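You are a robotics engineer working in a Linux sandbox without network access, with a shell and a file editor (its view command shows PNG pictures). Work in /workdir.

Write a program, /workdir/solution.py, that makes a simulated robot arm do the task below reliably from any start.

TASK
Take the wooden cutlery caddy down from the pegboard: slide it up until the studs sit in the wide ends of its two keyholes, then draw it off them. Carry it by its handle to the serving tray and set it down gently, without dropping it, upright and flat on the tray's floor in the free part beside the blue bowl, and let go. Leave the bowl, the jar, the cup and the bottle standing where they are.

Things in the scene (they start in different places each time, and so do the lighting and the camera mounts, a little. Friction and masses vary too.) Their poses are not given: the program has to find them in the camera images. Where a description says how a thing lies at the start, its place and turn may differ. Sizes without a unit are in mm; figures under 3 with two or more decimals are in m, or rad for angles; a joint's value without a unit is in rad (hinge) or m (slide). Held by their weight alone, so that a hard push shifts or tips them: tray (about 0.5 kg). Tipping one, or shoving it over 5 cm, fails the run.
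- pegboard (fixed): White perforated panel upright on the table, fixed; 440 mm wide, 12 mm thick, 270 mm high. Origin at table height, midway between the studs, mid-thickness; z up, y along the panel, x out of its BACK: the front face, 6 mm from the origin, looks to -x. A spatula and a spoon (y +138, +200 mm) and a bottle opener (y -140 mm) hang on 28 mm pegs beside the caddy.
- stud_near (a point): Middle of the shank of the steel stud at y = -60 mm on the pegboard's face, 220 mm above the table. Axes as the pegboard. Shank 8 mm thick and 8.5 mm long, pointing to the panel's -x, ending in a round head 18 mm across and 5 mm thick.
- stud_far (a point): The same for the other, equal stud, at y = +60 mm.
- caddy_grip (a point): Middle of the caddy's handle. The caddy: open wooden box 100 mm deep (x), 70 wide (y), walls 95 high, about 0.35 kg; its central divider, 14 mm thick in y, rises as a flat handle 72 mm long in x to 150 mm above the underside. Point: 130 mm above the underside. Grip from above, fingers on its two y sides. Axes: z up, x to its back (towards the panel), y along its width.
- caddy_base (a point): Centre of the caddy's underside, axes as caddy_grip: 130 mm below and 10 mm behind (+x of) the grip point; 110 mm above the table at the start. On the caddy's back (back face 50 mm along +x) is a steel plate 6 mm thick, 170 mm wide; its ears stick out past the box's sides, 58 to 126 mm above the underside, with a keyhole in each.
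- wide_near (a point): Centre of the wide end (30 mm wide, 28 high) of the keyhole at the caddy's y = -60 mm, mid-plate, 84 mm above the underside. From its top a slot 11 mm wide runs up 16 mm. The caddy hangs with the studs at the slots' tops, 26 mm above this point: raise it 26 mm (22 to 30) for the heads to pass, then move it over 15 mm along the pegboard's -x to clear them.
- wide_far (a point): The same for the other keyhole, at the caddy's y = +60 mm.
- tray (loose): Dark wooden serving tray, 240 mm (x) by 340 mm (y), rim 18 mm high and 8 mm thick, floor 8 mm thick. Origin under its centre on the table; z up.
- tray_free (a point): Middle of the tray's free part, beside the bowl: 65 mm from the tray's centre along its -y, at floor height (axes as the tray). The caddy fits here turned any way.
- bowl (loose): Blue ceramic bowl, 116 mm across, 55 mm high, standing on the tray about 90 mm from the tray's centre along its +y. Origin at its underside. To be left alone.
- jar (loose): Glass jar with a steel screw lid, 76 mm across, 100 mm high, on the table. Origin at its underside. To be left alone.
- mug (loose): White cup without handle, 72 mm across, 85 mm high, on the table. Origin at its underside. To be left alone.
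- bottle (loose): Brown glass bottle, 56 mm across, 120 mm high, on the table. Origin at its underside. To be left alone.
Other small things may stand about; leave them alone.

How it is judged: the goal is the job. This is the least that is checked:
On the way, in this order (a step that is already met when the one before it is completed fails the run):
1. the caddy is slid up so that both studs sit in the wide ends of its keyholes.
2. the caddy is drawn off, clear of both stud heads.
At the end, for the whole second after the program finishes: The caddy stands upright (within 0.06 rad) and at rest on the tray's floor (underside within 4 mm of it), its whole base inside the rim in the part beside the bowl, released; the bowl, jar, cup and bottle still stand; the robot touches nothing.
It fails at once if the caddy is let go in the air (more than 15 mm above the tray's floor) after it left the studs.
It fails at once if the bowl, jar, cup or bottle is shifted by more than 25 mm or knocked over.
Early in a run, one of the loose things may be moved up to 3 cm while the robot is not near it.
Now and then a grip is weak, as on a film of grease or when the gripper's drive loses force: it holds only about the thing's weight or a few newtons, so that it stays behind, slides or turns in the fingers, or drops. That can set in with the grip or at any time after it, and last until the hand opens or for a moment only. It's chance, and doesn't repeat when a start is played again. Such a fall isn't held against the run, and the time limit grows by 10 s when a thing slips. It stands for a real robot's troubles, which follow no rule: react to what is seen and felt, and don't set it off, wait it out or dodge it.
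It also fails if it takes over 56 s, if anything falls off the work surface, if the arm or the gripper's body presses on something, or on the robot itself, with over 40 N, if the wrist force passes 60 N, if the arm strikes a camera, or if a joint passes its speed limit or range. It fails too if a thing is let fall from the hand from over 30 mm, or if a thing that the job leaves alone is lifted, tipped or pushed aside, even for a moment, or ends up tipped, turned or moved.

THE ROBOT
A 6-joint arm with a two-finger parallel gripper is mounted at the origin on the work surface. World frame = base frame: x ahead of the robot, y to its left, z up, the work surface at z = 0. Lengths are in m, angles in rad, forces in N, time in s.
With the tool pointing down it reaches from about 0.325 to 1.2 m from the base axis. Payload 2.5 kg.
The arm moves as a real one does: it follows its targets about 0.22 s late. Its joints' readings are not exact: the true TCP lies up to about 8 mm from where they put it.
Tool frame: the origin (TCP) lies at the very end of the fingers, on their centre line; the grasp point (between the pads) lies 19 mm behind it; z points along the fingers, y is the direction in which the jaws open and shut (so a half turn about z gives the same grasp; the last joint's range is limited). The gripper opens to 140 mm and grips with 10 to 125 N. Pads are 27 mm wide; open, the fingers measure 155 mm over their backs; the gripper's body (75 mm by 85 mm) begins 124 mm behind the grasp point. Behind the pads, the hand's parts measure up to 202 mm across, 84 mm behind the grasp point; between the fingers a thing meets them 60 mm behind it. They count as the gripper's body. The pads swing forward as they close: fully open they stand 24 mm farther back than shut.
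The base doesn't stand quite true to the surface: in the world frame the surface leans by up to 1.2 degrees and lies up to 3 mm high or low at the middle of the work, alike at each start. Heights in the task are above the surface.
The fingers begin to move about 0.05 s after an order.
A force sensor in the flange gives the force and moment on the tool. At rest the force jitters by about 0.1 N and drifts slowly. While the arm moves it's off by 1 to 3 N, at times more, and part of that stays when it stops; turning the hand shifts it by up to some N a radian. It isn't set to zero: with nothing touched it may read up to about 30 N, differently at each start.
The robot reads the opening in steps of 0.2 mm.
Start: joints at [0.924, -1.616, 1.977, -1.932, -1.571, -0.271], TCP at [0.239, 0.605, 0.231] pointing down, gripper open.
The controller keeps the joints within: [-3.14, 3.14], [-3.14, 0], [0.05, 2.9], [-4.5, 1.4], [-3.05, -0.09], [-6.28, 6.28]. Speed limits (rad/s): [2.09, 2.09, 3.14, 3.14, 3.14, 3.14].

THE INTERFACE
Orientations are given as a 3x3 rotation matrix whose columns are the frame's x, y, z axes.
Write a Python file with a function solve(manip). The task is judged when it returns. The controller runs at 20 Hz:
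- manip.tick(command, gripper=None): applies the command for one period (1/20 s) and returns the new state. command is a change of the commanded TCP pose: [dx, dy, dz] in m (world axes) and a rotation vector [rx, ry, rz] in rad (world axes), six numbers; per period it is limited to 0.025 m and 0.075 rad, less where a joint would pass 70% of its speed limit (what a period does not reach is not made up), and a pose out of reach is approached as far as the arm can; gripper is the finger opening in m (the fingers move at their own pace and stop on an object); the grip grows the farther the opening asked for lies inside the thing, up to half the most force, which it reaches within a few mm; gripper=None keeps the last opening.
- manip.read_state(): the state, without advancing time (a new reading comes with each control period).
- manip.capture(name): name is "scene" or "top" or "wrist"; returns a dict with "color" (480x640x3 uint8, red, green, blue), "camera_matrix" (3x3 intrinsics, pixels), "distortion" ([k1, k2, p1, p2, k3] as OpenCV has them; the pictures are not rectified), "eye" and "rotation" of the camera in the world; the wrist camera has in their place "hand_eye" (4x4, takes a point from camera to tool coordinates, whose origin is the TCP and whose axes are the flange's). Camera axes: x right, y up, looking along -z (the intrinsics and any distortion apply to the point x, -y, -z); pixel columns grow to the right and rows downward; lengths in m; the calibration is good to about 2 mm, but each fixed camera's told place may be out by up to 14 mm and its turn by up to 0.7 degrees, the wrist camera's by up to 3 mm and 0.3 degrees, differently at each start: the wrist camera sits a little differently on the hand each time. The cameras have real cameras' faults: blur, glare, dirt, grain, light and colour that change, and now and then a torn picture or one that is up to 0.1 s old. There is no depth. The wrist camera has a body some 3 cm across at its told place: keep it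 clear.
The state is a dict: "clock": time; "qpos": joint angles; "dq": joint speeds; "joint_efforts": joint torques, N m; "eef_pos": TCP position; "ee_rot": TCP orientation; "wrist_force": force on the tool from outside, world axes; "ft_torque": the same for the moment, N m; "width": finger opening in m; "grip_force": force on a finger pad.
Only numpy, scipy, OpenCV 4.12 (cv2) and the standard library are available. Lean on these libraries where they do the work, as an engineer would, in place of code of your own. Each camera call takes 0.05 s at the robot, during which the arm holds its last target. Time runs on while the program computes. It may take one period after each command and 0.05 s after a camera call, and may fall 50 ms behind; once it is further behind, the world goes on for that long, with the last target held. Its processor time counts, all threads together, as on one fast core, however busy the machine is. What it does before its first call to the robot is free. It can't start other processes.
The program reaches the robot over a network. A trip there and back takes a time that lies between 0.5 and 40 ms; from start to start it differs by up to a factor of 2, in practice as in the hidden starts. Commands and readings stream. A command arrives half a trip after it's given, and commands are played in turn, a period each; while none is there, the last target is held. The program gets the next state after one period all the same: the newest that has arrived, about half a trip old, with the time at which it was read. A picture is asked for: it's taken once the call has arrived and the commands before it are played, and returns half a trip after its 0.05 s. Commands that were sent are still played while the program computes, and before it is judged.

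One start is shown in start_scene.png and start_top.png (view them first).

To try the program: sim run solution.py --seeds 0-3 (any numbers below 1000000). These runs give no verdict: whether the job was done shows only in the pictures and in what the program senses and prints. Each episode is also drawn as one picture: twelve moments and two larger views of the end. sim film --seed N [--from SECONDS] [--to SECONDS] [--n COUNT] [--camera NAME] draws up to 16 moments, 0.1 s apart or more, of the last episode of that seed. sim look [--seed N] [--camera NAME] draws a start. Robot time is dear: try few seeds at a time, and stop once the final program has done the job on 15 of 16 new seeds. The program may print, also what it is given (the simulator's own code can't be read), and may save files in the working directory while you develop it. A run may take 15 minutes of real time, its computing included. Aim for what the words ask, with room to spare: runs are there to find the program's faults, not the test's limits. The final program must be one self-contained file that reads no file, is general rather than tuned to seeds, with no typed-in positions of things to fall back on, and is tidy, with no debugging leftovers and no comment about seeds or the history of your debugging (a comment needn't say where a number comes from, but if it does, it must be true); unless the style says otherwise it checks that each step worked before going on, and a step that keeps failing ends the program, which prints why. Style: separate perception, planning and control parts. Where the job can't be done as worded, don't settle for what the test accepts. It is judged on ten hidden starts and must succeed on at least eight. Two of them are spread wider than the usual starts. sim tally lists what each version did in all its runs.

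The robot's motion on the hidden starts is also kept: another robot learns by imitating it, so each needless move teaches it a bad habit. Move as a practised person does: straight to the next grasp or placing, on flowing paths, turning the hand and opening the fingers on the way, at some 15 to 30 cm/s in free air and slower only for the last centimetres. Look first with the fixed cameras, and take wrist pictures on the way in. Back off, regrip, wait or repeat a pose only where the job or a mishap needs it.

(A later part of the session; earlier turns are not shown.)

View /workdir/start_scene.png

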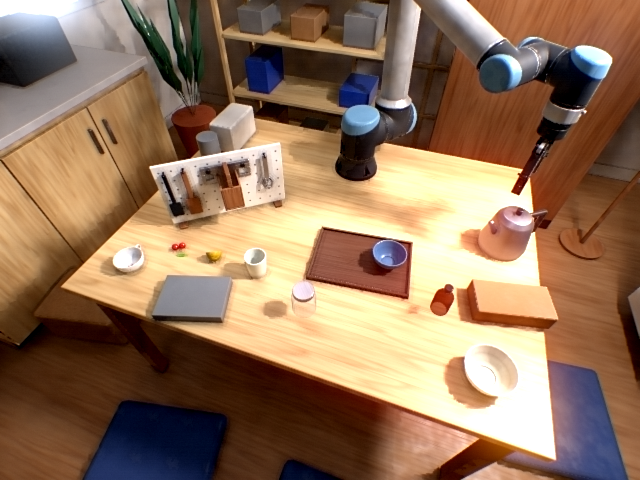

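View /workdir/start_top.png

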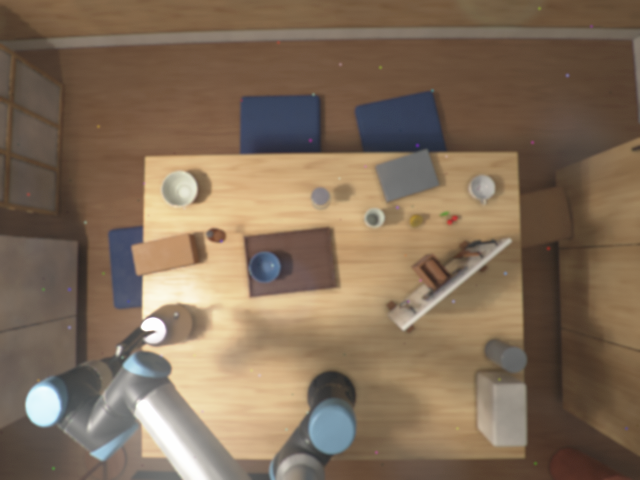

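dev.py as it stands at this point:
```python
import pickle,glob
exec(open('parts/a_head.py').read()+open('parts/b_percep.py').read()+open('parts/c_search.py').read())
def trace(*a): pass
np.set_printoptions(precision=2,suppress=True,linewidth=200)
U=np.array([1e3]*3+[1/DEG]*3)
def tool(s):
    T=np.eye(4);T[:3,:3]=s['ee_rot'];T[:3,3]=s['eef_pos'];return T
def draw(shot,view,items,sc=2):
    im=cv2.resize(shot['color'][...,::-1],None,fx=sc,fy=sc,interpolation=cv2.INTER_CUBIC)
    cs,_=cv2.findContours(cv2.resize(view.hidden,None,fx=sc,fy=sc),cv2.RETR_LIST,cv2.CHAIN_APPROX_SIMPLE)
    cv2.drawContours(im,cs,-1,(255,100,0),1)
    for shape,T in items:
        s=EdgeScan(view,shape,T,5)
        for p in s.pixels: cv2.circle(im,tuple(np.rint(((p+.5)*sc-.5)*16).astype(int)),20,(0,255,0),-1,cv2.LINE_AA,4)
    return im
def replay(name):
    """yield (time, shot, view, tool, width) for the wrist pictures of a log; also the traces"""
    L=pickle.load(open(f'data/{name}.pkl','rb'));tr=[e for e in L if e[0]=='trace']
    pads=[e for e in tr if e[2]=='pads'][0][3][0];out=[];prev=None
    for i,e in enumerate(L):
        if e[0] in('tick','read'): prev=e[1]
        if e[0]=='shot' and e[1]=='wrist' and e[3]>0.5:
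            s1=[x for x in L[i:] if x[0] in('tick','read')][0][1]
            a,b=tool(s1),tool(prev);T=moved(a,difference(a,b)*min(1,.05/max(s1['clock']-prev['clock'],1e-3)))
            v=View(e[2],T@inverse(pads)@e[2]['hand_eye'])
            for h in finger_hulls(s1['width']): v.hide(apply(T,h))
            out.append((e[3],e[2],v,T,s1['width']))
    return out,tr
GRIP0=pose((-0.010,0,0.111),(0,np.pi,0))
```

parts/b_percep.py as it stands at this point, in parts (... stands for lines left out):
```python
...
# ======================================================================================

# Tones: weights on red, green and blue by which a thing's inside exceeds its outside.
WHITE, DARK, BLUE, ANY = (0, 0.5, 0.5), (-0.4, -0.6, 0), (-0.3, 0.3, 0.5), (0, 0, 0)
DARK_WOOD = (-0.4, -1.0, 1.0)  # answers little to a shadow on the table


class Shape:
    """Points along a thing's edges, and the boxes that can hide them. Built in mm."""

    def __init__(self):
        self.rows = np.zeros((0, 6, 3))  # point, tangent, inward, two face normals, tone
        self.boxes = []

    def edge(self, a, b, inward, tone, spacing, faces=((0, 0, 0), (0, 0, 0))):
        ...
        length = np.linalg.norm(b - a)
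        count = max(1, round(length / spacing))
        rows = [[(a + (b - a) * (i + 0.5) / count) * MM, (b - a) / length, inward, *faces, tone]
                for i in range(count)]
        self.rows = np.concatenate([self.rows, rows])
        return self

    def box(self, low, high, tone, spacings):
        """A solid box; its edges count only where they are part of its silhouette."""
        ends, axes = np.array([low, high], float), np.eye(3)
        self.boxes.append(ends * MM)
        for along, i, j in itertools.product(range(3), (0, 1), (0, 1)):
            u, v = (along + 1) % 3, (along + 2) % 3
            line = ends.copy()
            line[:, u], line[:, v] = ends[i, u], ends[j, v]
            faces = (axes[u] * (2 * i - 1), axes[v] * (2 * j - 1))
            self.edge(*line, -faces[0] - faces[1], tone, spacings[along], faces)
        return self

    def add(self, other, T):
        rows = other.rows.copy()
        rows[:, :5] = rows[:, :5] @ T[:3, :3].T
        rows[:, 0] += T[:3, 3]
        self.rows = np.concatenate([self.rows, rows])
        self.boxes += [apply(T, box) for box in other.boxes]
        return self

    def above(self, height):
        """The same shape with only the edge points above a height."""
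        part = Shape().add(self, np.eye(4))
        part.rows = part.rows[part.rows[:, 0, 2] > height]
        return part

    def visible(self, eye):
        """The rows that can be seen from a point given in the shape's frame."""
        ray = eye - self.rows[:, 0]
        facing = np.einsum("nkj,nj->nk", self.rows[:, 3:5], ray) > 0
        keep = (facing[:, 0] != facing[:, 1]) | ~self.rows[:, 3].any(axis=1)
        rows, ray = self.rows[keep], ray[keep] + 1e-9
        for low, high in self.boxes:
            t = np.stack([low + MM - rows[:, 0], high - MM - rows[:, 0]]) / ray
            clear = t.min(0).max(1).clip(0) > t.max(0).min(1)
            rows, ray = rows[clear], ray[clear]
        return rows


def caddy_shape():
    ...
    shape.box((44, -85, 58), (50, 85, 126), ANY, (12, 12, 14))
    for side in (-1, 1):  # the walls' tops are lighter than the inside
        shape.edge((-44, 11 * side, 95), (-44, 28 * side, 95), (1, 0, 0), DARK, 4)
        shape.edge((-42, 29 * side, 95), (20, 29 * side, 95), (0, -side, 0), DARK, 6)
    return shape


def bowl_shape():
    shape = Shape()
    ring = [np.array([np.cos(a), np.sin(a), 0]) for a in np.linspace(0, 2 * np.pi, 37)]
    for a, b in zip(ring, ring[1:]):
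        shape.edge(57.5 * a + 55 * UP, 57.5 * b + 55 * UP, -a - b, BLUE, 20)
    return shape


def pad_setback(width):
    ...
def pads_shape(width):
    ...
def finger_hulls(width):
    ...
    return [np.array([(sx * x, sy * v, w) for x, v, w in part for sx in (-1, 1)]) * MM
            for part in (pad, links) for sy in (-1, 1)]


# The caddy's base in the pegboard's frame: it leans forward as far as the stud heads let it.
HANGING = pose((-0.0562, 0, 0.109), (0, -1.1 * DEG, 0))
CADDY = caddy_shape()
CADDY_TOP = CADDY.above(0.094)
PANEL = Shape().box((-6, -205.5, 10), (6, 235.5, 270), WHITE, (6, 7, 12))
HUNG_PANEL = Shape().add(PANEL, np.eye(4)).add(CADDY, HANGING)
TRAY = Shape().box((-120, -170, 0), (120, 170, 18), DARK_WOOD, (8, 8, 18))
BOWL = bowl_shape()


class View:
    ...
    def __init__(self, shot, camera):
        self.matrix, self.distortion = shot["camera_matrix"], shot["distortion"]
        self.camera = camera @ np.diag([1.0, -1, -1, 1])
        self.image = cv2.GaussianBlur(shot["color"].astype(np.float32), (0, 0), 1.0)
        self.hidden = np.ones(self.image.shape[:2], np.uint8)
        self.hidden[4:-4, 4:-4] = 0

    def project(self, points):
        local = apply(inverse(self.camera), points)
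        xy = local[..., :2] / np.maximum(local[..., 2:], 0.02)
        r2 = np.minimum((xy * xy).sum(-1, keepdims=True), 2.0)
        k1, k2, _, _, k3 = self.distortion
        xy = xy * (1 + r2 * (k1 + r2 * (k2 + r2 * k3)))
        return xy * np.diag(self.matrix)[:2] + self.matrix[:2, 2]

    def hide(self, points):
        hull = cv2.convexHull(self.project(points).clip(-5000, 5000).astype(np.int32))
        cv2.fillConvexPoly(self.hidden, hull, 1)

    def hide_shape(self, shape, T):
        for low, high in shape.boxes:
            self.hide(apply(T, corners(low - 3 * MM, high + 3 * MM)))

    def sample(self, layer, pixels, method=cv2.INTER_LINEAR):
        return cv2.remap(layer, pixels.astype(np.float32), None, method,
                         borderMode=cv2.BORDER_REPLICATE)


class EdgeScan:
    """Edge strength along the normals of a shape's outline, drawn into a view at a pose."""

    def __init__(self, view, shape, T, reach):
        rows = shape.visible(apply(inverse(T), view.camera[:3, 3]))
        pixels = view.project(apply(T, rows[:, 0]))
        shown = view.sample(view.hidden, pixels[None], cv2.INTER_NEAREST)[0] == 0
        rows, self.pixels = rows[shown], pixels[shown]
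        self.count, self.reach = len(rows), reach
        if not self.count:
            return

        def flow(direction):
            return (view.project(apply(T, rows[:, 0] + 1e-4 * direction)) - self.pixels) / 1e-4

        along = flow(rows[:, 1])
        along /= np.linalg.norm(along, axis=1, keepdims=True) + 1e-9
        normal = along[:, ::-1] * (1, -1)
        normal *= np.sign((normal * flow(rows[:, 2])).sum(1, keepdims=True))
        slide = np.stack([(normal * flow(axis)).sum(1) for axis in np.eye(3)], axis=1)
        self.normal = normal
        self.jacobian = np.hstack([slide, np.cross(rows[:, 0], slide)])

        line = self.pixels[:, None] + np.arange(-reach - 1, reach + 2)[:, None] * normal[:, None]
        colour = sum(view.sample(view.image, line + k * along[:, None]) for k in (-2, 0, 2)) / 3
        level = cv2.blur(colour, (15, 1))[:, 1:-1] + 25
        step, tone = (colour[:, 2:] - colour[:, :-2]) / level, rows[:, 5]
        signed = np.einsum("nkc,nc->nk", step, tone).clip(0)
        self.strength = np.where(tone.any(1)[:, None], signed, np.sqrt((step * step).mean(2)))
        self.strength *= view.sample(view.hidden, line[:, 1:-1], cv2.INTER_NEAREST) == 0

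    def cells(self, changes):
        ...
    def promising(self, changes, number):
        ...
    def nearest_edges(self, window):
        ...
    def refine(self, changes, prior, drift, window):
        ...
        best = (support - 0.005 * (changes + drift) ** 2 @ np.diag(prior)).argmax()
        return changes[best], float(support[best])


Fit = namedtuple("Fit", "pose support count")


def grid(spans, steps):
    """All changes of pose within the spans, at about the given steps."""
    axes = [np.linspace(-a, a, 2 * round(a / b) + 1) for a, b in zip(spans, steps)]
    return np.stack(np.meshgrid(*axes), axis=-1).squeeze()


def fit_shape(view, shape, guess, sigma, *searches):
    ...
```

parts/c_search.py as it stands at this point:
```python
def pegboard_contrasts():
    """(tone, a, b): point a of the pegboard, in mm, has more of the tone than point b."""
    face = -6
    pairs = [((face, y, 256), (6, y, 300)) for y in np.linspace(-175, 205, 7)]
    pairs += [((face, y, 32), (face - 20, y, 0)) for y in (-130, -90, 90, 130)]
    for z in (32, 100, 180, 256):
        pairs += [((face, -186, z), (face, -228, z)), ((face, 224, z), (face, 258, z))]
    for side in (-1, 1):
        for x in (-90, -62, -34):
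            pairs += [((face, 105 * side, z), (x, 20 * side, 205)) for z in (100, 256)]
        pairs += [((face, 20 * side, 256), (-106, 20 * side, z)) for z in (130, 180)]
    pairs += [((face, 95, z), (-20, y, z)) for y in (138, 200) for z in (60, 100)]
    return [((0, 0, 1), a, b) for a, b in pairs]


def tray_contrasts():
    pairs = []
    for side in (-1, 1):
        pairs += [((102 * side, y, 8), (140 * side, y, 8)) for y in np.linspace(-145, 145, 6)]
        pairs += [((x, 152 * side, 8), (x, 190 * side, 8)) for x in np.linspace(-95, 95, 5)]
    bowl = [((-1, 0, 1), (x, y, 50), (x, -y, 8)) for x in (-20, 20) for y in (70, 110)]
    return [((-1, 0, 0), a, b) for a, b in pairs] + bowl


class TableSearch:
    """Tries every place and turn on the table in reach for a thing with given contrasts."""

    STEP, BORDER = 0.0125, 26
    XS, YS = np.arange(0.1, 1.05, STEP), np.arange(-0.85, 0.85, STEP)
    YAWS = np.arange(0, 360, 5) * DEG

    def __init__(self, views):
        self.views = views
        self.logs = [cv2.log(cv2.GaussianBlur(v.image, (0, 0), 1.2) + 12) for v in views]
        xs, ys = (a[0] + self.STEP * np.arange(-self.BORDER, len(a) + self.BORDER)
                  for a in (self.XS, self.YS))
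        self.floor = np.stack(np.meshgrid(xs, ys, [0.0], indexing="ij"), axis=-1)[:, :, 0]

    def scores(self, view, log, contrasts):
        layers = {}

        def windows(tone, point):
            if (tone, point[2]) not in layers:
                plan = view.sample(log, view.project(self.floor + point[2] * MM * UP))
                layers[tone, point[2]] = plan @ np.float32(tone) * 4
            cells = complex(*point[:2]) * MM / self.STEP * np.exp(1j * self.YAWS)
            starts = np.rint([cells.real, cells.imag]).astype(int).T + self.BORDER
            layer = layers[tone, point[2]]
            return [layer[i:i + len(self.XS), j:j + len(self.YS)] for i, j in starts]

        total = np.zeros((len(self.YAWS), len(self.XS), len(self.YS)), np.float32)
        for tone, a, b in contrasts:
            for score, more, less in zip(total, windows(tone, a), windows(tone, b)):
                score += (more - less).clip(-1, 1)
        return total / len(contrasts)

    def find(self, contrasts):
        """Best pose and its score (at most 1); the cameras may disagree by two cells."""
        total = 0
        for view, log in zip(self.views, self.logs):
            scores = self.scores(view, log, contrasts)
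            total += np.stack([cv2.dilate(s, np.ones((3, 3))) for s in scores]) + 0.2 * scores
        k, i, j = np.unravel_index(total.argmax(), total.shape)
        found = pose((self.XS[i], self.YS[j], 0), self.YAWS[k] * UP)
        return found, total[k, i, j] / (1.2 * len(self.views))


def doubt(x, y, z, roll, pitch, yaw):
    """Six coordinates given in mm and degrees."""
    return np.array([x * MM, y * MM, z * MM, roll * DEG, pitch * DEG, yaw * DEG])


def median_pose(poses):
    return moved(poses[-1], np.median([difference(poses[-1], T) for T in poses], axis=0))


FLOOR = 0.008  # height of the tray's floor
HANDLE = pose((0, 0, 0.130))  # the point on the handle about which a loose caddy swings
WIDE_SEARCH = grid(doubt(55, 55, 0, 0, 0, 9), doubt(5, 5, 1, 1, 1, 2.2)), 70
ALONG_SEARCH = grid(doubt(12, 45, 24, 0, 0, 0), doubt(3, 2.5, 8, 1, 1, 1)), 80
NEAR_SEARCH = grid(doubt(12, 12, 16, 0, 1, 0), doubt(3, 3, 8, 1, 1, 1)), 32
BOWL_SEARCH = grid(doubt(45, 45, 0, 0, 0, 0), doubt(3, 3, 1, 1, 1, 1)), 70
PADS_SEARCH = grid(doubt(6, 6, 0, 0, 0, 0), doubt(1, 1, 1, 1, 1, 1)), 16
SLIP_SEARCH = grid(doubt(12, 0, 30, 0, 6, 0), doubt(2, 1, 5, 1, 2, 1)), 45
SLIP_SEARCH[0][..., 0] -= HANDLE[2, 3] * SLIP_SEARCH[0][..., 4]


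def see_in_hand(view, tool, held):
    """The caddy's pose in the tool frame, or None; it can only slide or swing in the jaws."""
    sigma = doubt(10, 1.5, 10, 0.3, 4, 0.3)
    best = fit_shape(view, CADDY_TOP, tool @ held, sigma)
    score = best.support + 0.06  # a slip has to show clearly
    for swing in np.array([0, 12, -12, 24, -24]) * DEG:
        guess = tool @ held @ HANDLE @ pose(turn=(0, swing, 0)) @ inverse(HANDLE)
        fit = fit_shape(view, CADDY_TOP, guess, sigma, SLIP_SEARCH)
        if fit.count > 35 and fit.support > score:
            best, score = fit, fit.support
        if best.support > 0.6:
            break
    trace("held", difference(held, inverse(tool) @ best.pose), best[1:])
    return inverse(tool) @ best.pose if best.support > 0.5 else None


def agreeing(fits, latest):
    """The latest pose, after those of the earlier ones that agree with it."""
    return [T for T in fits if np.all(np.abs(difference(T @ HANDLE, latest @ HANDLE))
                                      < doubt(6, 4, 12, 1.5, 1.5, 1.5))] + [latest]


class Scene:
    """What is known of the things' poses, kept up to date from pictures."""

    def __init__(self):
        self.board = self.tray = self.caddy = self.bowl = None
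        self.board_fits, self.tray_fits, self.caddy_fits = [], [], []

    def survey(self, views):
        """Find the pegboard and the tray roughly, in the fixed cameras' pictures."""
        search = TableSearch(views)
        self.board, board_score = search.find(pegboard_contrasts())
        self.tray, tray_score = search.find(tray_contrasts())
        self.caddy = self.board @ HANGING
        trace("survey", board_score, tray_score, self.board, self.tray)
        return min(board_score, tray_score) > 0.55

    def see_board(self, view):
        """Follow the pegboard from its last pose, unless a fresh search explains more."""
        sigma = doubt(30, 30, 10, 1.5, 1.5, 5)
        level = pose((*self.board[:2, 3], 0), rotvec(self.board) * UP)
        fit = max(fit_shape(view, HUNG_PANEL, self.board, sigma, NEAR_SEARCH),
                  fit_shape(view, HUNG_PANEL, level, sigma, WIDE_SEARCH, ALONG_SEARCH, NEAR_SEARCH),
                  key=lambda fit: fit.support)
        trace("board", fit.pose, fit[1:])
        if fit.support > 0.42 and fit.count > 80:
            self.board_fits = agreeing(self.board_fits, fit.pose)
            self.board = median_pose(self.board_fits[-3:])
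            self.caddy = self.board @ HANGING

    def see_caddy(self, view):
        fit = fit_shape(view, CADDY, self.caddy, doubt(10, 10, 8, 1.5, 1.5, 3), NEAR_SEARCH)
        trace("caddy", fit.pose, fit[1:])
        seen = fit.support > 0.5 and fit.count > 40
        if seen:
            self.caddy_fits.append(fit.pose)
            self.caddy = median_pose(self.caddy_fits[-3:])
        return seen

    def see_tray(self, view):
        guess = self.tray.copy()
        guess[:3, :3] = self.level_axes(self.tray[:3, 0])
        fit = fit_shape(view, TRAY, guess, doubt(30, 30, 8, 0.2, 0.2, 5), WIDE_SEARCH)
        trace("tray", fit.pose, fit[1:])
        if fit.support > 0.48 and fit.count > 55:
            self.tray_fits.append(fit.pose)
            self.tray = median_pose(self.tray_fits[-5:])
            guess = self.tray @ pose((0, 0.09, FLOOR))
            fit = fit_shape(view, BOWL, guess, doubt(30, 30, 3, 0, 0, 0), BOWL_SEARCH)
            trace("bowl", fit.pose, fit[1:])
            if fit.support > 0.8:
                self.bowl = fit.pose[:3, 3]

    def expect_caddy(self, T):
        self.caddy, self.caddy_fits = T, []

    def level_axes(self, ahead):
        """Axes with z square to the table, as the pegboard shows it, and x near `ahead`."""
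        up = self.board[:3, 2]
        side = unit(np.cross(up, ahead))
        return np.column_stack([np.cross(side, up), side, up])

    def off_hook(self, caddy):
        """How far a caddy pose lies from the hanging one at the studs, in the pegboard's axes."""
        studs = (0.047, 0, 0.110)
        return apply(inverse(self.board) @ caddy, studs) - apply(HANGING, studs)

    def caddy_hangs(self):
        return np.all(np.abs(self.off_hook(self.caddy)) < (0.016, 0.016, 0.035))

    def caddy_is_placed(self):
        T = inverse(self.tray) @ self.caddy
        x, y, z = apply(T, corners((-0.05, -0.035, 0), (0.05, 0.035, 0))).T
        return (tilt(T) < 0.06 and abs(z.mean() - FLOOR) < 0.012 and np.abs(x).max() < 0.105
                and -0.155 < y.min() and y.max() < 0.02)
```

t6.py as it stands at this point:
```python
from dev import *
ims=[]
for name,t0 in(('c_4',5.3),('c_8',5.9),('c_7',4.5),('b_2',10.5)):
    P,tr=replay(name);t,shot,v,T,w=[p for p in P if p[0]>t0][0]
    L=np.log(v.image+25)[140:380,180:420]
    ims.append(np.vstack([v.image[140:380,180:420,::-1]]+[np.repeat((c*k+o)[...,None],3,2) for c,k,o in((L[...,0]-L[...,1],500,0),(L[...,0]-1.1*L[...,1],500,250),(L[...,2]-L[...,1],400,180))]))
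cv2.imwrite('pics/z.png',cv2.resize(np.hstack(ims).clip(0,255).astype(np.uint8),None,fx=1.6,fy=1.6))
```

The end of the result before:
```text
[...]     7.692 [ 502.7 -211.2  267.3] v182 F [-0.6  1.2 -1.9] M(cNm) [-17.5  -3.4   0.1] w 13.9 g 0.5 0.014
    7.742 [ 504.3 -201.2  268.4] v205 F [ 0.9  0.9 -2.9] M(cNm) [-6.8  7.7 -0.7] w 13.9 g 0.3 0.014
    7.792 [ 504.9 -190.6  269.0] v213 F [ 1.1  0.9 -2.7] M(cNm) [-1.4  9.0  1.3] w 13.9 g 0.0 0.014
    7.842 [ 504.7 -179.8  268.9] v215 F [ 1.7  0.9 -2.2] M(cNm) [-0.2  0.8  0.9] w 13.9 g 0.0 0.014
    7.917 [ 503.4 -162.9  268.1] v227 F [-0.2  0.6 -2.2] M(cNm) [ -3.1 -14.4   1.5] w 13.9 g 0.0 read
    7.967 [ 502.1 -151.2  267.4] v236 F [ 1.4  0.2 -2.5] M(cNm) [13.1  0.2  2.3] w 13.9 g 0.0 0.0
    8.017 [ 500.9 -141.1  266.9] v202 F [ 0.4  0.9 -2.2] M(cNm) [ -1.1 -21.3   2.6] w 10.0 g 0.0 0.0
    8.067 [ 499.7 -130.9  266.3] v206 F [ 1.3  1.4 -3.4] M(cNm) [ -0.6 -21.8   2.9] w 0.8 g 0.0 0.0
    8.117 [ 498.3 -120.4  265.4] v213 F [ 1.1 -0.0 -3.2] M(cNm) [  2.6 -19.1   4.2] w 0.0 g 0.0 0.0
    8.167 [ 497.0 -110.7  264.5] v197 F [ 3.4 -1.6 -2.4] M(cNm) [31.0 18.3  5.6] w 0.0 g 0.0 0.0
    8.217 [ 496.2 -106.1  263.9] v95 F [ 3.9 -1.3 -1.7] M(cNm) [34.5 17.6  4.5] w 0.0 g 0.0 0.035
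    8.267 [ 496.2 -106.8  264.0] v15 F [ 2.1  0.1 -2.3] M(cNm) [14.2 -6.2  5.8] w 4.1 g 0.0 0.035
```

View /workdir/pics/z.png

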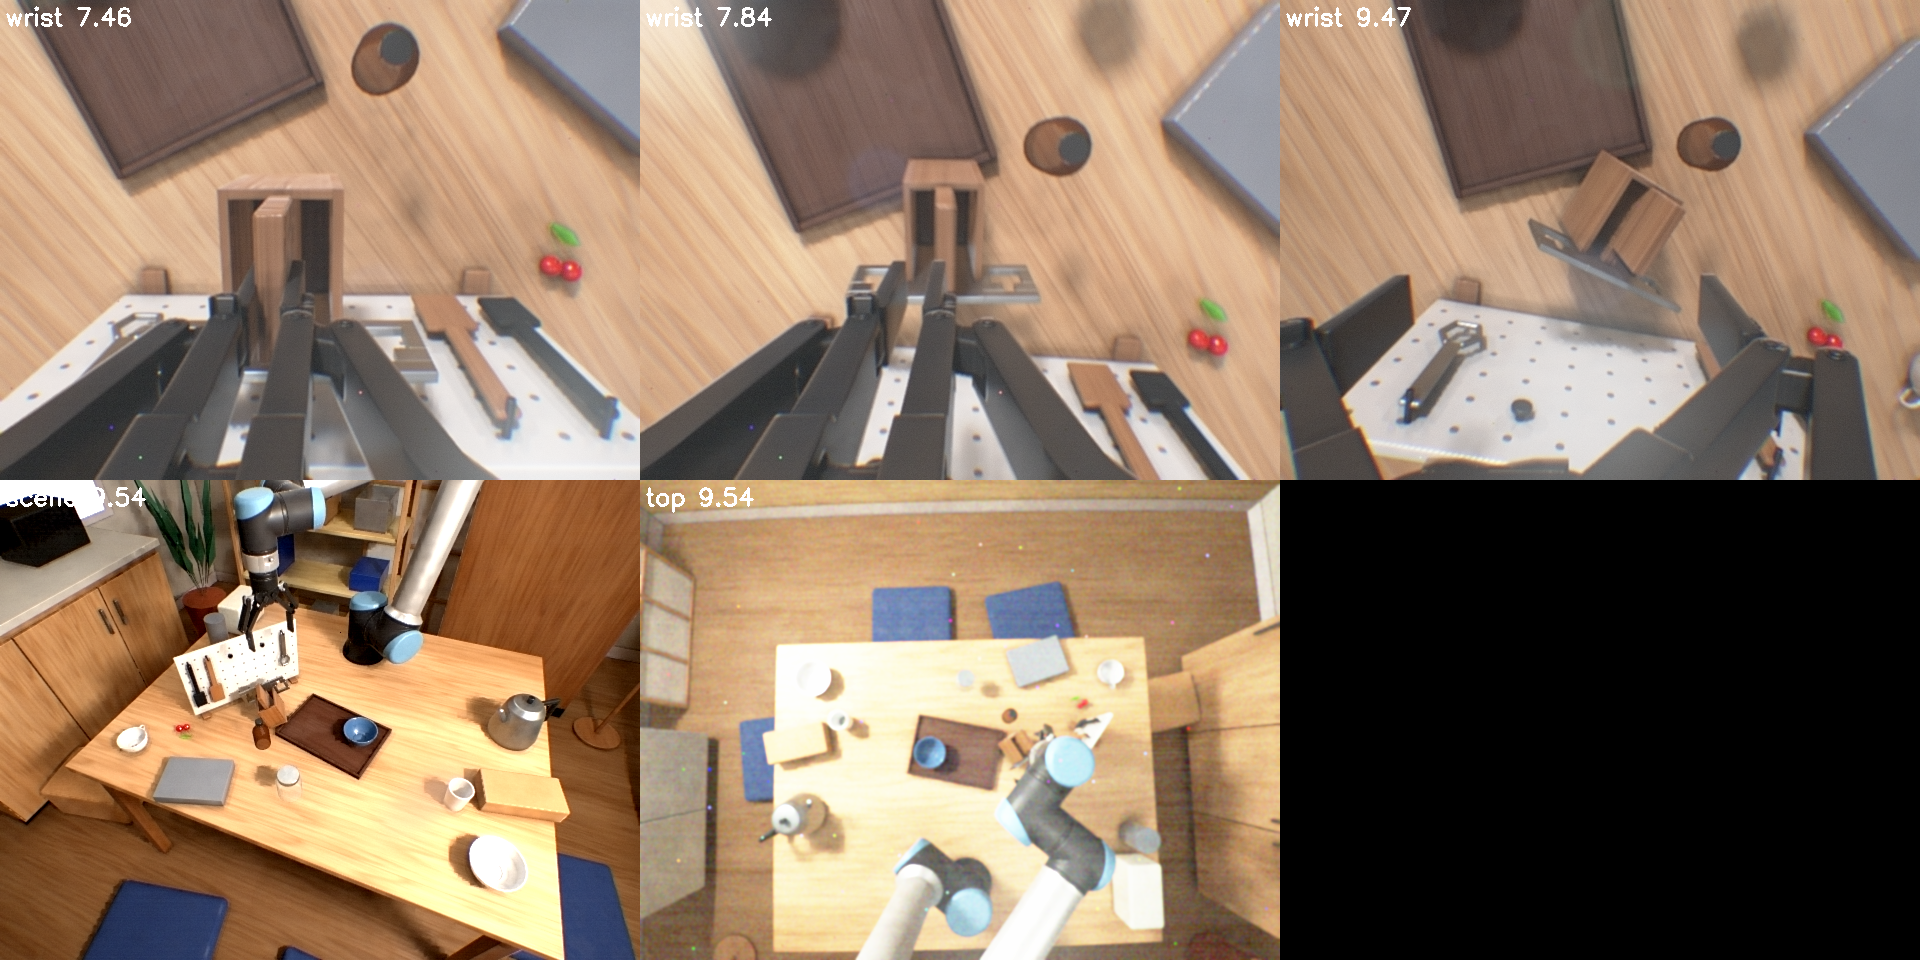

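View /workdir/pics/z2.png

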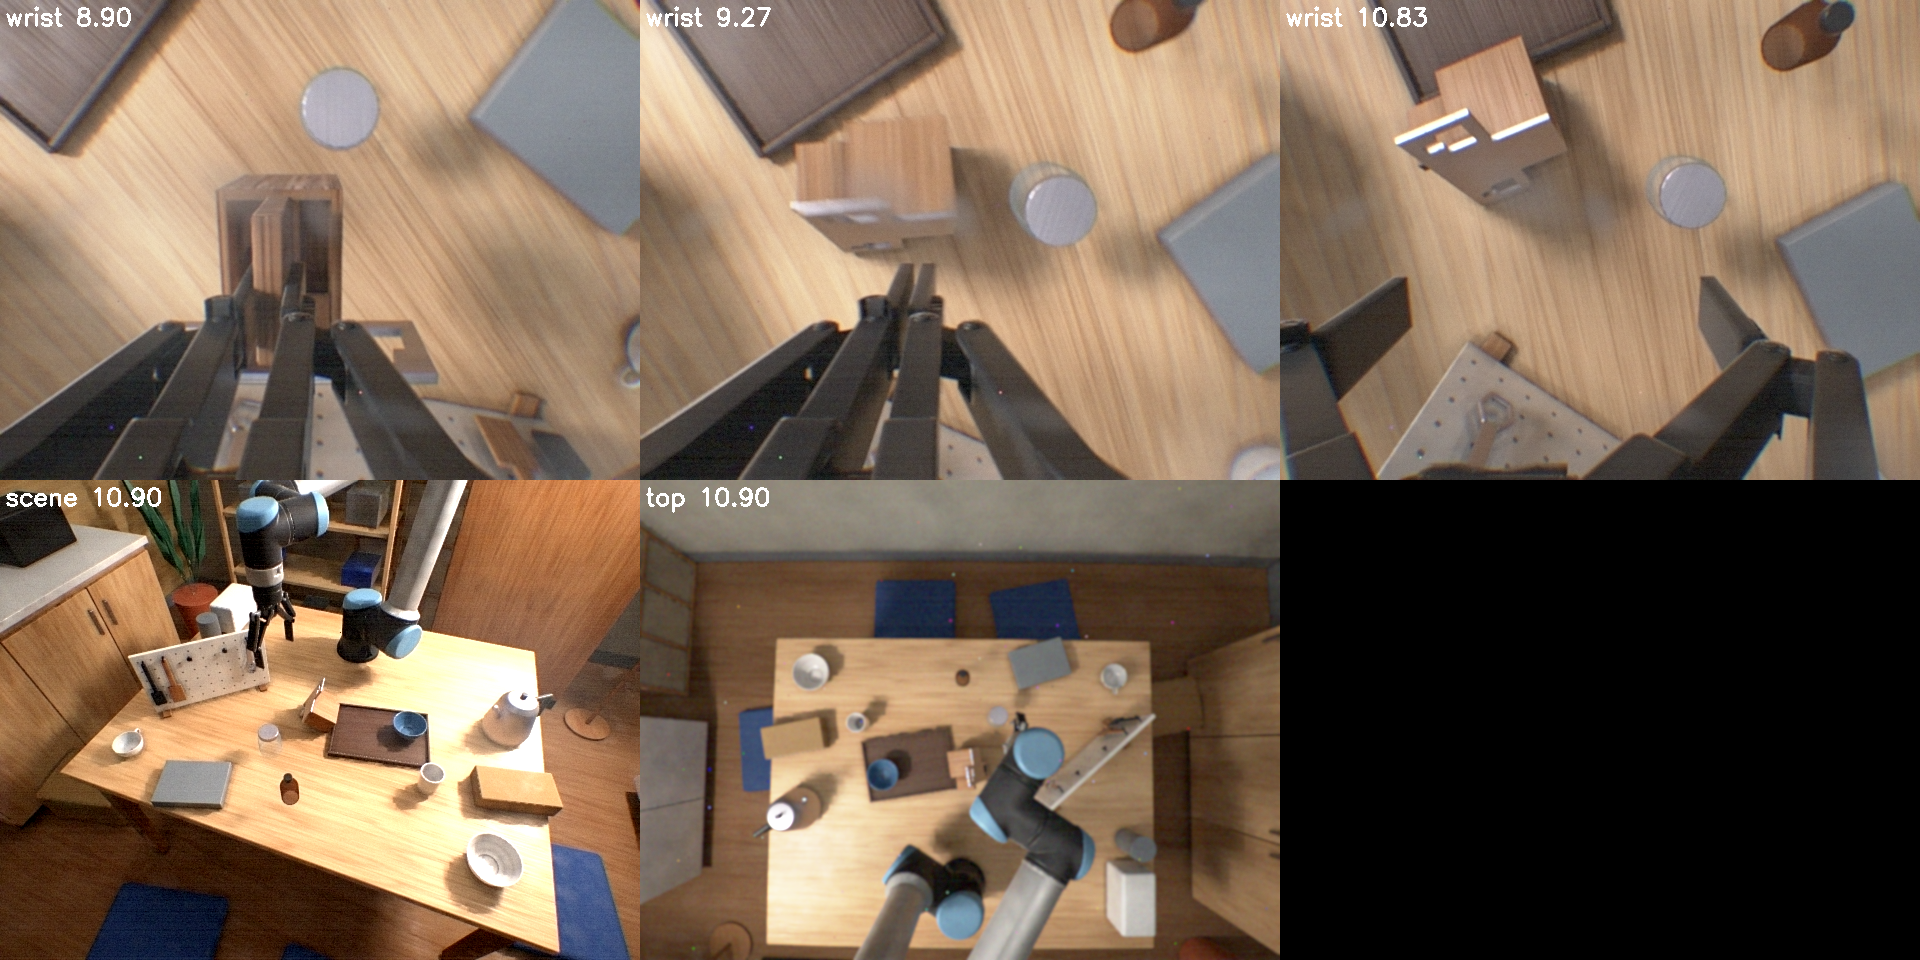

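```bash
cd /workdir; python3 - <<'E'
s=open('parts/b_percep.py').read()
a=s.index('class EdgeScan');b=s.index('        line = self.pixels')
s=s[:a]+'''class Outline:
    """The visible edge points of a shape at a pose, drawn into a view."""

    def __init__(self, view, shape, T):
        rows = shape.visible(apply(inverse(T), view.camera[:3, 3]))
        # Each point, and a hair's breadth along its edge, inwards, and along x, y and z.
        hair = 1e-4
        nudges = np.concatenate([0 * rows[:, :1], rows[:, 1:3], np.eye(3) + 0 * rows[:, :1]], axis=1)
        pixels = view.project(apply(T, rows[:, :1] + hair * nudges))
        column, row = np.rint(pixels[:, 0]).astype(int).clip(0, view.size - 1).T
        shown = view.hidden[row, column] == 0
        rows, pixels = rows[shown], pixels[shown]
        flow = (pixels[:, 1:] - pixels[:, :1]) / hair
        self.pixels, self.tones, self.count = pixels[:, 0], rows[:, 5], len(rows)
        self.along = flow[:, 0] / (np.linalg.norm(flow[:, 0], axis=1, keepdims=True) + 1e-9)
        self.normal = self.along[:, ::-1] * (1, -1)
        self.normal *= np.sign((self.normal * flow[:, 1]).sum(1, keepdims=True))
        slide = np.einsum("nkc,nc->nk", flow[:, 2:], self.normal)
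        self.jacobian = np.hstack([slide, np.cross(rows[:, 0], slide)])


class EdgeScan(Outline):
    """The strength of the picture's edges along an outline's normals."""

    def __init__(self, view, shape, T, reach):
        super().__init__(view, shape, T)
        self.reach, normal, along, tone = reach, self.normal, self.along, self.tones
        if not self.count:
            return
'''+s[b:]
s=s.replace("        step, tone = (colour[:, 2:] - colour[:, :-2]) / level, rows[:, 5]","        step = (colour[:, 2:] - colour[:, :-2]) / level")
s=s.replace("        self.hidden[4:-4, 4:-4] = 0\n","        self.hidden[4:-4, 4:-4] = 0\n        self.size = np.array(self.hidden.shape[::-1])\n")
s=s.replace('''    def ray''','''    def ray''')
s=s.replace('''    def hide(self, points):''','''    def shift_to(self, point, pixels):
        """The level shift that moves a point by the given pixels in the picture."""
        spots = self.project(point + 0.01 * np.array([(0, 0, 0), (1, 0, 0), (0, 1, 0)]))
        return np.r_[np.linalg.solve((spots[1:] - spots[0]).T / 0.01, pixels), 0]

    def hide(self, points):''')
s=s.replace('''    def above(self, height):
        """The same shape with only the edge points above a height."""
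        part = Shape().add(self, np.eye(4))
        part.rows = part.rows[part.rows[:, 0, 2] > height]''','''    def only(self, selection):
        """The same shape with only some of its edge points."""
        part = Shape().add(self, np.eye(4))
        part.rows = part.rows[selection]''')
s=s.replace("CADDY.above(0.094)","CADDY.only(CADDY.rows[:, 0, 2] > 0.094)\nLOOSE_CADDY = loose_caddy_shape()\nCADDY_CORNERS = np.vstack([corners(*box) for box in CADDY.boxes])")
s=s.replace('''def bowl_shape():''','''def loose_caddy_shape():
    """The caddy as seen from any side: with the box's creases, the rim and the keyholes."""
    shape = Shape().box((-50, -35, 0), (50, 35, 95), ANY, (7, 7, 7), creases=True)
    shape.box((-46, -7.3, 8), (26, 7.3, 150), ANY, (7, 7, 7))
    shape.box((44, -85, 58), (50, 85, 126), ANY, (6, 7, 7))
    for side in (-1, 1):
        shape.edge((-44, 8 * side, 95), (-44, 29 * side, 95), (1, 0, 0), DARK, 7)
        shape.edge((-44, 29 * side, 95), (44, 29 * side, 95), (0, -side, 0), DARK, 7)
        for x in (44, 50):
            hole = [(x, y * side, z) for y, z in ((45, 98), (45, 70), (75, 70), (75, 98))]
            for a, b in zip(hole, hole[1:]):
                shape.edge(a, b, np.subtract((x, 60 * side, 84), a), ANY, 9)
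    return shape


def bowl_shape():''')
s=s.replace('''    def box(self, low, high, tone, spacings):
        """A solid box; its edges count only where they are part of its silhouette."""''','''    def box(self, low, high, tone, spacings, creases=False):
        """A solid box; without creases, only the edges of its silhouette count."""''')
s=s.replace('''            self.edge(*line, -faces[0] - faces[1], tone, spacings[along], faces)''','''            self.edge(*line, -sum(faces), tone, spacings[along], np.multiply(faces, not creases))''')
s=s.replace("low + MM - rows","low + INSET - rows").replace("high - MM - rows","high - INSET - rows").replace("class Shape:","INSET = 0.2 * MM  # an edge is not hidden by the box it lies on\n\n\nclass Shape:").replace("table\n\n\nINSET","table\nINSET")
open('parts/b_percep.py','w').write(s)

s=open('parts/c_search.py').read()
s=s.replace('''    trace("held", difference(held, inverse(tool) @ best.pose), best[1:])
    return inverse(tool) @ best.pose if best.support > 0.5 else None''','''    if best.support < 0.5:
        trace("held", None, best[1:])
        return None
    fine = fit_shape(view, CADDY, best.pose, sigma).pose
    trace("held", difference(held @ HANDLE, inverse(tool) @ fine @ HANDLE), best[1:])
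    return inverse(tool) @ fine''')
s=s.replace('''def agreeing(''','''def turning(a, b):
    """The least rotation that takes direction a to direction b."""
    axis = np.cross(a, b)
    return pose(turn=unit(axis) * np.arctan2(np.linalg.norm(axis), np.dot(a, b)))


def resting_poses(dropped, ups):
    """Poses the caddy may have come to rest in, with one of the given directions of its own up."""
    heading = np.arctan2(dropped[1, 0], dropped[0, 0])
    leans = [(0, 0, 0), (0.24, 0, 0), (-0.24, 0, 0), (0, 0.24, 0), (0, -0.24, 0)]
    for up, lean, yaw in itertools.product(ups, leans, np.arange(-48, 49, 12) * DEG):
        T = pose(turn=(heading + yaw) * UP) @ pose(turn=lean) @ turning(up, UP)
        middle, lowest = apply(T, CENTRE), apply(T, CADDY_CORNERS)[:, 2].min()
        for offset in corners((-0.05, -0.05), (0.05, 0.05)):
            yield shifted(T, (*(dropped[:2, 3] + offset - middle[:2]), FLOOR / 2 - lowest))


def edge_maps(view):
    """Half-size pictures of how strong an edge lies near each pixel, for 8 edge normals."""
    level = cv2.blur(view.image, (15, 15)) + 25
    dx, dy = (cv2.Sobel(view.image, -1, i, 1 - i, scale=0.25) / level for i in (1, 0))
    xx, xy, yy = (cv2.blur((a * b).mean(2), (3, 3)) for a, b in ((dx, dx), (dx, dy), (dy, dy)))
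    maps = []
    for angle in np.arange(8) * np.pi / 4:
        r = np.sqrt(((xx - yy) * np.cos(angle) + 2 * xy * np.sin(angle) - 0.6 * (xx + yy)).clip(0))
        r = (r * r / (r * r + 0.04 ** 2) * (view.hidden == 0)).astype(np.float32)
        maps.append(cv2.GaussianBlur(cv2.dilate(r, np.ones((5, 5))), (0, 0), 2)[::2, ::2])
    return np.array(maps)


def find_fallen(view, dropped):
    """Search a picture for the caddy, which left the hand at a known pose."""
    span, sparse, best = 30, LOOSE_CADDY.only(slice(None, None, 2)), Fit(None, 0.0, 0)
    windows = np.lib.stride_tricks.sliding_window_view(
        np.pad(edge_maps(view), ((0, 0), (span, span), (span, span))),
        (2 * span + 1, 2 * span + 1), axis=(1, 2))
    for ups in (STANDING, TIPPED):
        candidates = []
        for T in resting_poses(dropped, ups):
            outline = Outline(view, sparse, T)
            if outline.count > 35:
                bins = np.rint(np.arctan2(*outline.normal.T[::-1]) * 8 / np.pi).astype(int) % 8
                column, row = (outline.pixels / 2).astype(int).T
                scores = windows[bins, row, column].mean(0)
                pixels = 2 * (np.array(np.unravel_index(scores.argmax(), scores.shape)) - span)
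                candidates.append((scores.max(), T, pixels[::-1]))
        for score, T, pixels in sorted(candidates, key=lambda c: -c[0])[:12]:
            T = shifted(T, view.shift_to(apply(T, CENTRE), pixels))
            fit = fit_shape(view, LOOSE_CADDY, T, doubt(15, 15, 15, 10, 10, 10),
                            TUMBLE_SEARCH, TUMBLE_SEARCH)
            trace("cand", score, fit.pose, fit[1:])
            if fit.count > 80 and fit.support > best.support:
                best = fit
        if best.support > 0.62:
            break
    trace("fallen", best.pose, best[1:])
    return best.pose if best.support > 0.42 else None


def agreeing(''')
s=s.replace("HANDLE = pose(","""CENTRE = np.array([0.005, 0, 0.06])  # the caddy's middle
# Directions of the caddy that can point up at rest: standing; on an ear, a side, back or front.
STANDING = [(0, 0, 1)]
TIPPED = [(0, 0.76, 0.65), (0, -0.76, 0.65), (0.47, 0.88, 0), (0.47, -0.88, 0), (-1, 0, 0), (1, 0, 0)]
HANDLE = pose(""")
s=s.replace("SLIP_SEARCH[0][..., 0] -= HANDLE[2, 3] * SLIP_SEARCH[0][..., 4]","")
s=s.replace("SLIP_SEARCH = grid(doubt(12, 0, 30, 0, 6, 0), doubt(2, 1, 5, 1, 2, 1)), 45","SLIP_SEARCH = grid(doubt(12, 0, 30, 0, 6, 0), doubt(2, 1, 5, 1, 2, 1), HANDLE[:3, 3]), 45\nTUMBLE_SEARCH = grid(doubt(4, 4, 4, 7, 7, 7), doubt(4, 4, 4, 3.5, 3.5, 3.5), CENTRE), 24")
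open('parts/c_search.py','w').write(s)
s=open('parts/b_percep.py').read()
s=s.replace('''def grid(spans, steps):
    """All changes of pose within the spans, at about the given steps."""''','''def grid(spans, steps, pivot=(0, 0, 0)):
    """All changes of pose within the spans, at about the given steps, turning about a pivot."""''').replace('''    return np.stack(np.meshgrid(*axes), axis=-1).squeeze()''','''    changes = np.stack(np.meshgrid(*axes), axis=-1).squeeze()
    changes[..., :3] += np.cross(pivot, changes[..., 3:])
    return changes''')
open('parts/b_percep.py','w').write(s)
E
cat > t8.py <<'E'
import dev
from dev import *
import time,sys
dev.trace=lambda tag,*a: print(tag,*[difference(np.eye(4),x)*U if isinstance(x,np.ndarray) else np.array(x) for x in a]) if len(sys.argv)<4 else 0
ims=[]
for name in sys.argv[1:]:
    P,tr=replay(name)
    t,shot,v,T,w=[p for p in P if p[4]>.13][0]
    D=T@pose((.03,0,.2),(0,np.pi,0))
    t0=time.process_time();C=find_fallen(v,D);print(time.process_time()-t0)
    ims.append(draw(shot,v,[(LOOSE_CADDY,C)] if C is not None else [],3)[:1100,200:1300])
cv2.imwrite('pics/z.png',np.hstack(ims))
E
export OMP_NUM_THREADS=1 OPENBLAS_NUM_THREADS=1; python3 t8.py c_6 c_9
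```

View /workdir/pics/z.png

```text
cand 0.39883137 [ 419.35  -50.87    3.92  -23.37    1.99 -138.77] [  0.34 230.  ]
cand 0.39589345 [451.22  14.92  -3.27  13.49  -6.92 -84.94] [  0.32 231.  ]
cand 0.3549181 [441.48  18.19  23.72   7.57   3.41 -84.3 ] [  0.26 200.  ]
cand 0.34034103 [493.17   2.34   8.23  -5.33 -17.48 -81.94] [  0.24 220.  ]
cand 0.32387245 [468.42  16.58  -6.99  -1.99   7.04 -83.83] [  0.26 255.  ]
cand 0.32198134 [478.55  14.55  10.65  -3.53  10.09 -90.21] [  0.2 182. ]
cand 0.32093084 [564.01  30.31  -0.12  15.9   -7.5  -81.2 ] [  0.27 217.  ]
cand 0.31917825 [447.55  17.64  30.52 -12.52  18.59 -78.53] [  0.25 191.  ]
cand 0.3163473 [470.74  18.1   18.48  -0.62   8.34 -83.74] [  0.26 196.  ]
cand 0.3162048 [472.42  22.57  16.42  16.15  -5.96 -80.73] [  0.41 231.  ]
cand 0.31283012 [470.95  16.46   7.17  10.09  -3.37 -85.12] [  0.29 191.  ]
cand 0.30351868 [476.17   4.67  28.03   7.37  14.73 -79.53] [  0.28 229.  ]
cand 0.62537795 [516.67  -8.2   59.34  53.15 -75.31 -40.52] [  0.59 200.  ]
cand 0.50540066 [516.72  -8.21  59.51  53.15 -75.34 -40.5 ] [  0.59 200.  ]
cand 0.45446697 [ 441.13  -40.23   53.72   -9.67 -114.99 -110.21] [  0.52 198.  ]
cand 0.43269348 [ 463.92  -36.82  102.74  -10.7  -108.83 -117.47] [  0.59 164.  ]
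cand 0.42841825 [479.52  17.76  23.84  31.74 -21.12 -82.94] [  0.34 183.  ]
cand 0.42034444 [497.46  10.96  46.07  50.06 -44.94 -81.08] [  0.33 237.  ]
cand 0.41436344 [507.96  -3.91  36.53  28.79 -44.36 -88.41] [  0.27 225.  ]
cand 0.40976754 [ 400.1    -8.46   41.03  -40.92   56.33 -133.6 ] [  0.23 173.  ]
cand 0.40650788 [ 458.1   -80.04   38.64    8.23  -74.15 -115.01] [  0.4 237. ]
cand 0.4050799 [514.04  17.08  21.33  48.38 -40.41 -79.31] [  0.33 234.  ]
cand 0.40196064 [515.51  -2.29  49.03  40.74 -52.48 -88.5 ] [  0.28 230.  ]
cand 0.40117288 [ 440.9   -39.69   74.33  -18.03 -113.49 -116.4 ] [  0.45 137.  ]
fallen [516.67  -8.2   59.34  53.15 -75.31 -40.52] [  0.59 200.  ]
2.549255883
cand 0.51575637 [ 507.85 -190.33   19.21   -7.61   25.43 -146.63] [  0.57 196.  ]
cand 0.48875663 [ 507.84 -190.34   19.2    -7.62   25.43 -146.61] [  0.57 196.  ]
cand 0.45654035 [ 510.41 -256.63    7.13  -17.87  -11.29 -140.58] [  0.35 187.  ]
cand 0.42437282 [ 526.96 -243.23    7.24   -4.34  -17.27 -146.98] [  0.37 168.  ]
cand 0.41418302 [ 525.22 -249.57   11.7    -7.38  -22.63 -146.21] [  0.4 199. ]
cand 0.41042194 [ 496.19 -186.66   11.41   -7.7    -2.   -146.09] [  0.26 176.  ]
cand 0.4104016 [ 527.75 -242.84    6.8    -3.67  -17.16 -147.15] [  0.36 172.  ]
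cand 0.39645374 [ 477.83 -192.72   19.79  -18.62   -2.07 -148.52] [  0.27 196.  ]
cand 0.38196504 [ 525.14 -249.52   11.92   -7.41  -22.6  -146.25] [  0.4 199. ]
cand 0.3630143 [ 485.83 -189.75    1.79  -18.67    3.4  -157.41] [  0.23 206.  ]
cand 0.36033237 [ 465.9  -182.4    19.43  -25.19   11.1  -148.17] [  0.24 252.  ]
cand 0.3466075 [ 484.06 -189.22   28.25  -18.1    -3.13 -150.98] [  0.26 196.  ]
cand 0.53782064 [ 478.04 -156.98   25.16  -26.23   58.57 -142.64] [  0.4 166. ]
cand 0.5331861 [ 479.2  -157.95   31.82  -26.47   56.01 -142.73] [  0.4 166. ]
cand 0.5036617 [ 507.86 -190.14   19.15   -7.54   25.62 -146.61] [  0.57 196.  ]
cand 0.47363517 [ 466.05 -183.34   43.48  -36.26   42.44 -139.69] [  0.34 164.  ]
cand 0.4709213 [ 547.93 -263.02   78.28   26.93 -118.75  -80.13] [  0.45 211.  ]
cand 0.46429536 [ 423.46 -139.09   85.24  -34.34 -126.11 -118.72] [  0.43 162.  ]
cand 0.46023953 [ 428.48 -128.31   92.78  -31.88 -138.28  -95.23] [  0.51 160.  ]
cand 0.45712626 [ 522.79 -257.78   38.09    0.81  -59.8  -125.96] [  0.35 181.  ]
cand 0.45708838 [ 472.6  -131.93   41.05  -25.74   83.55 -130.62] [  0.37 173.  ]
cand 0.45468655 [ 519.39 -234.99   41.48   -0.32  -59.07 -133.72] [  0.29 166.  ]
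cand 0.45267934 [ 507.88 -190.13   19.47   -7.59   25.58 -146.63] [  0.57 196.  ]
cand 0.45059234 [ 452.11 -246.79   81.04   33.6  -108.87  -65.15] [  0.45 209.  ]
fallen [ 507.86 -190.14   19.15   -7.54   25.62 -146.61] [  0.57 196.  ]
2.328813404
```

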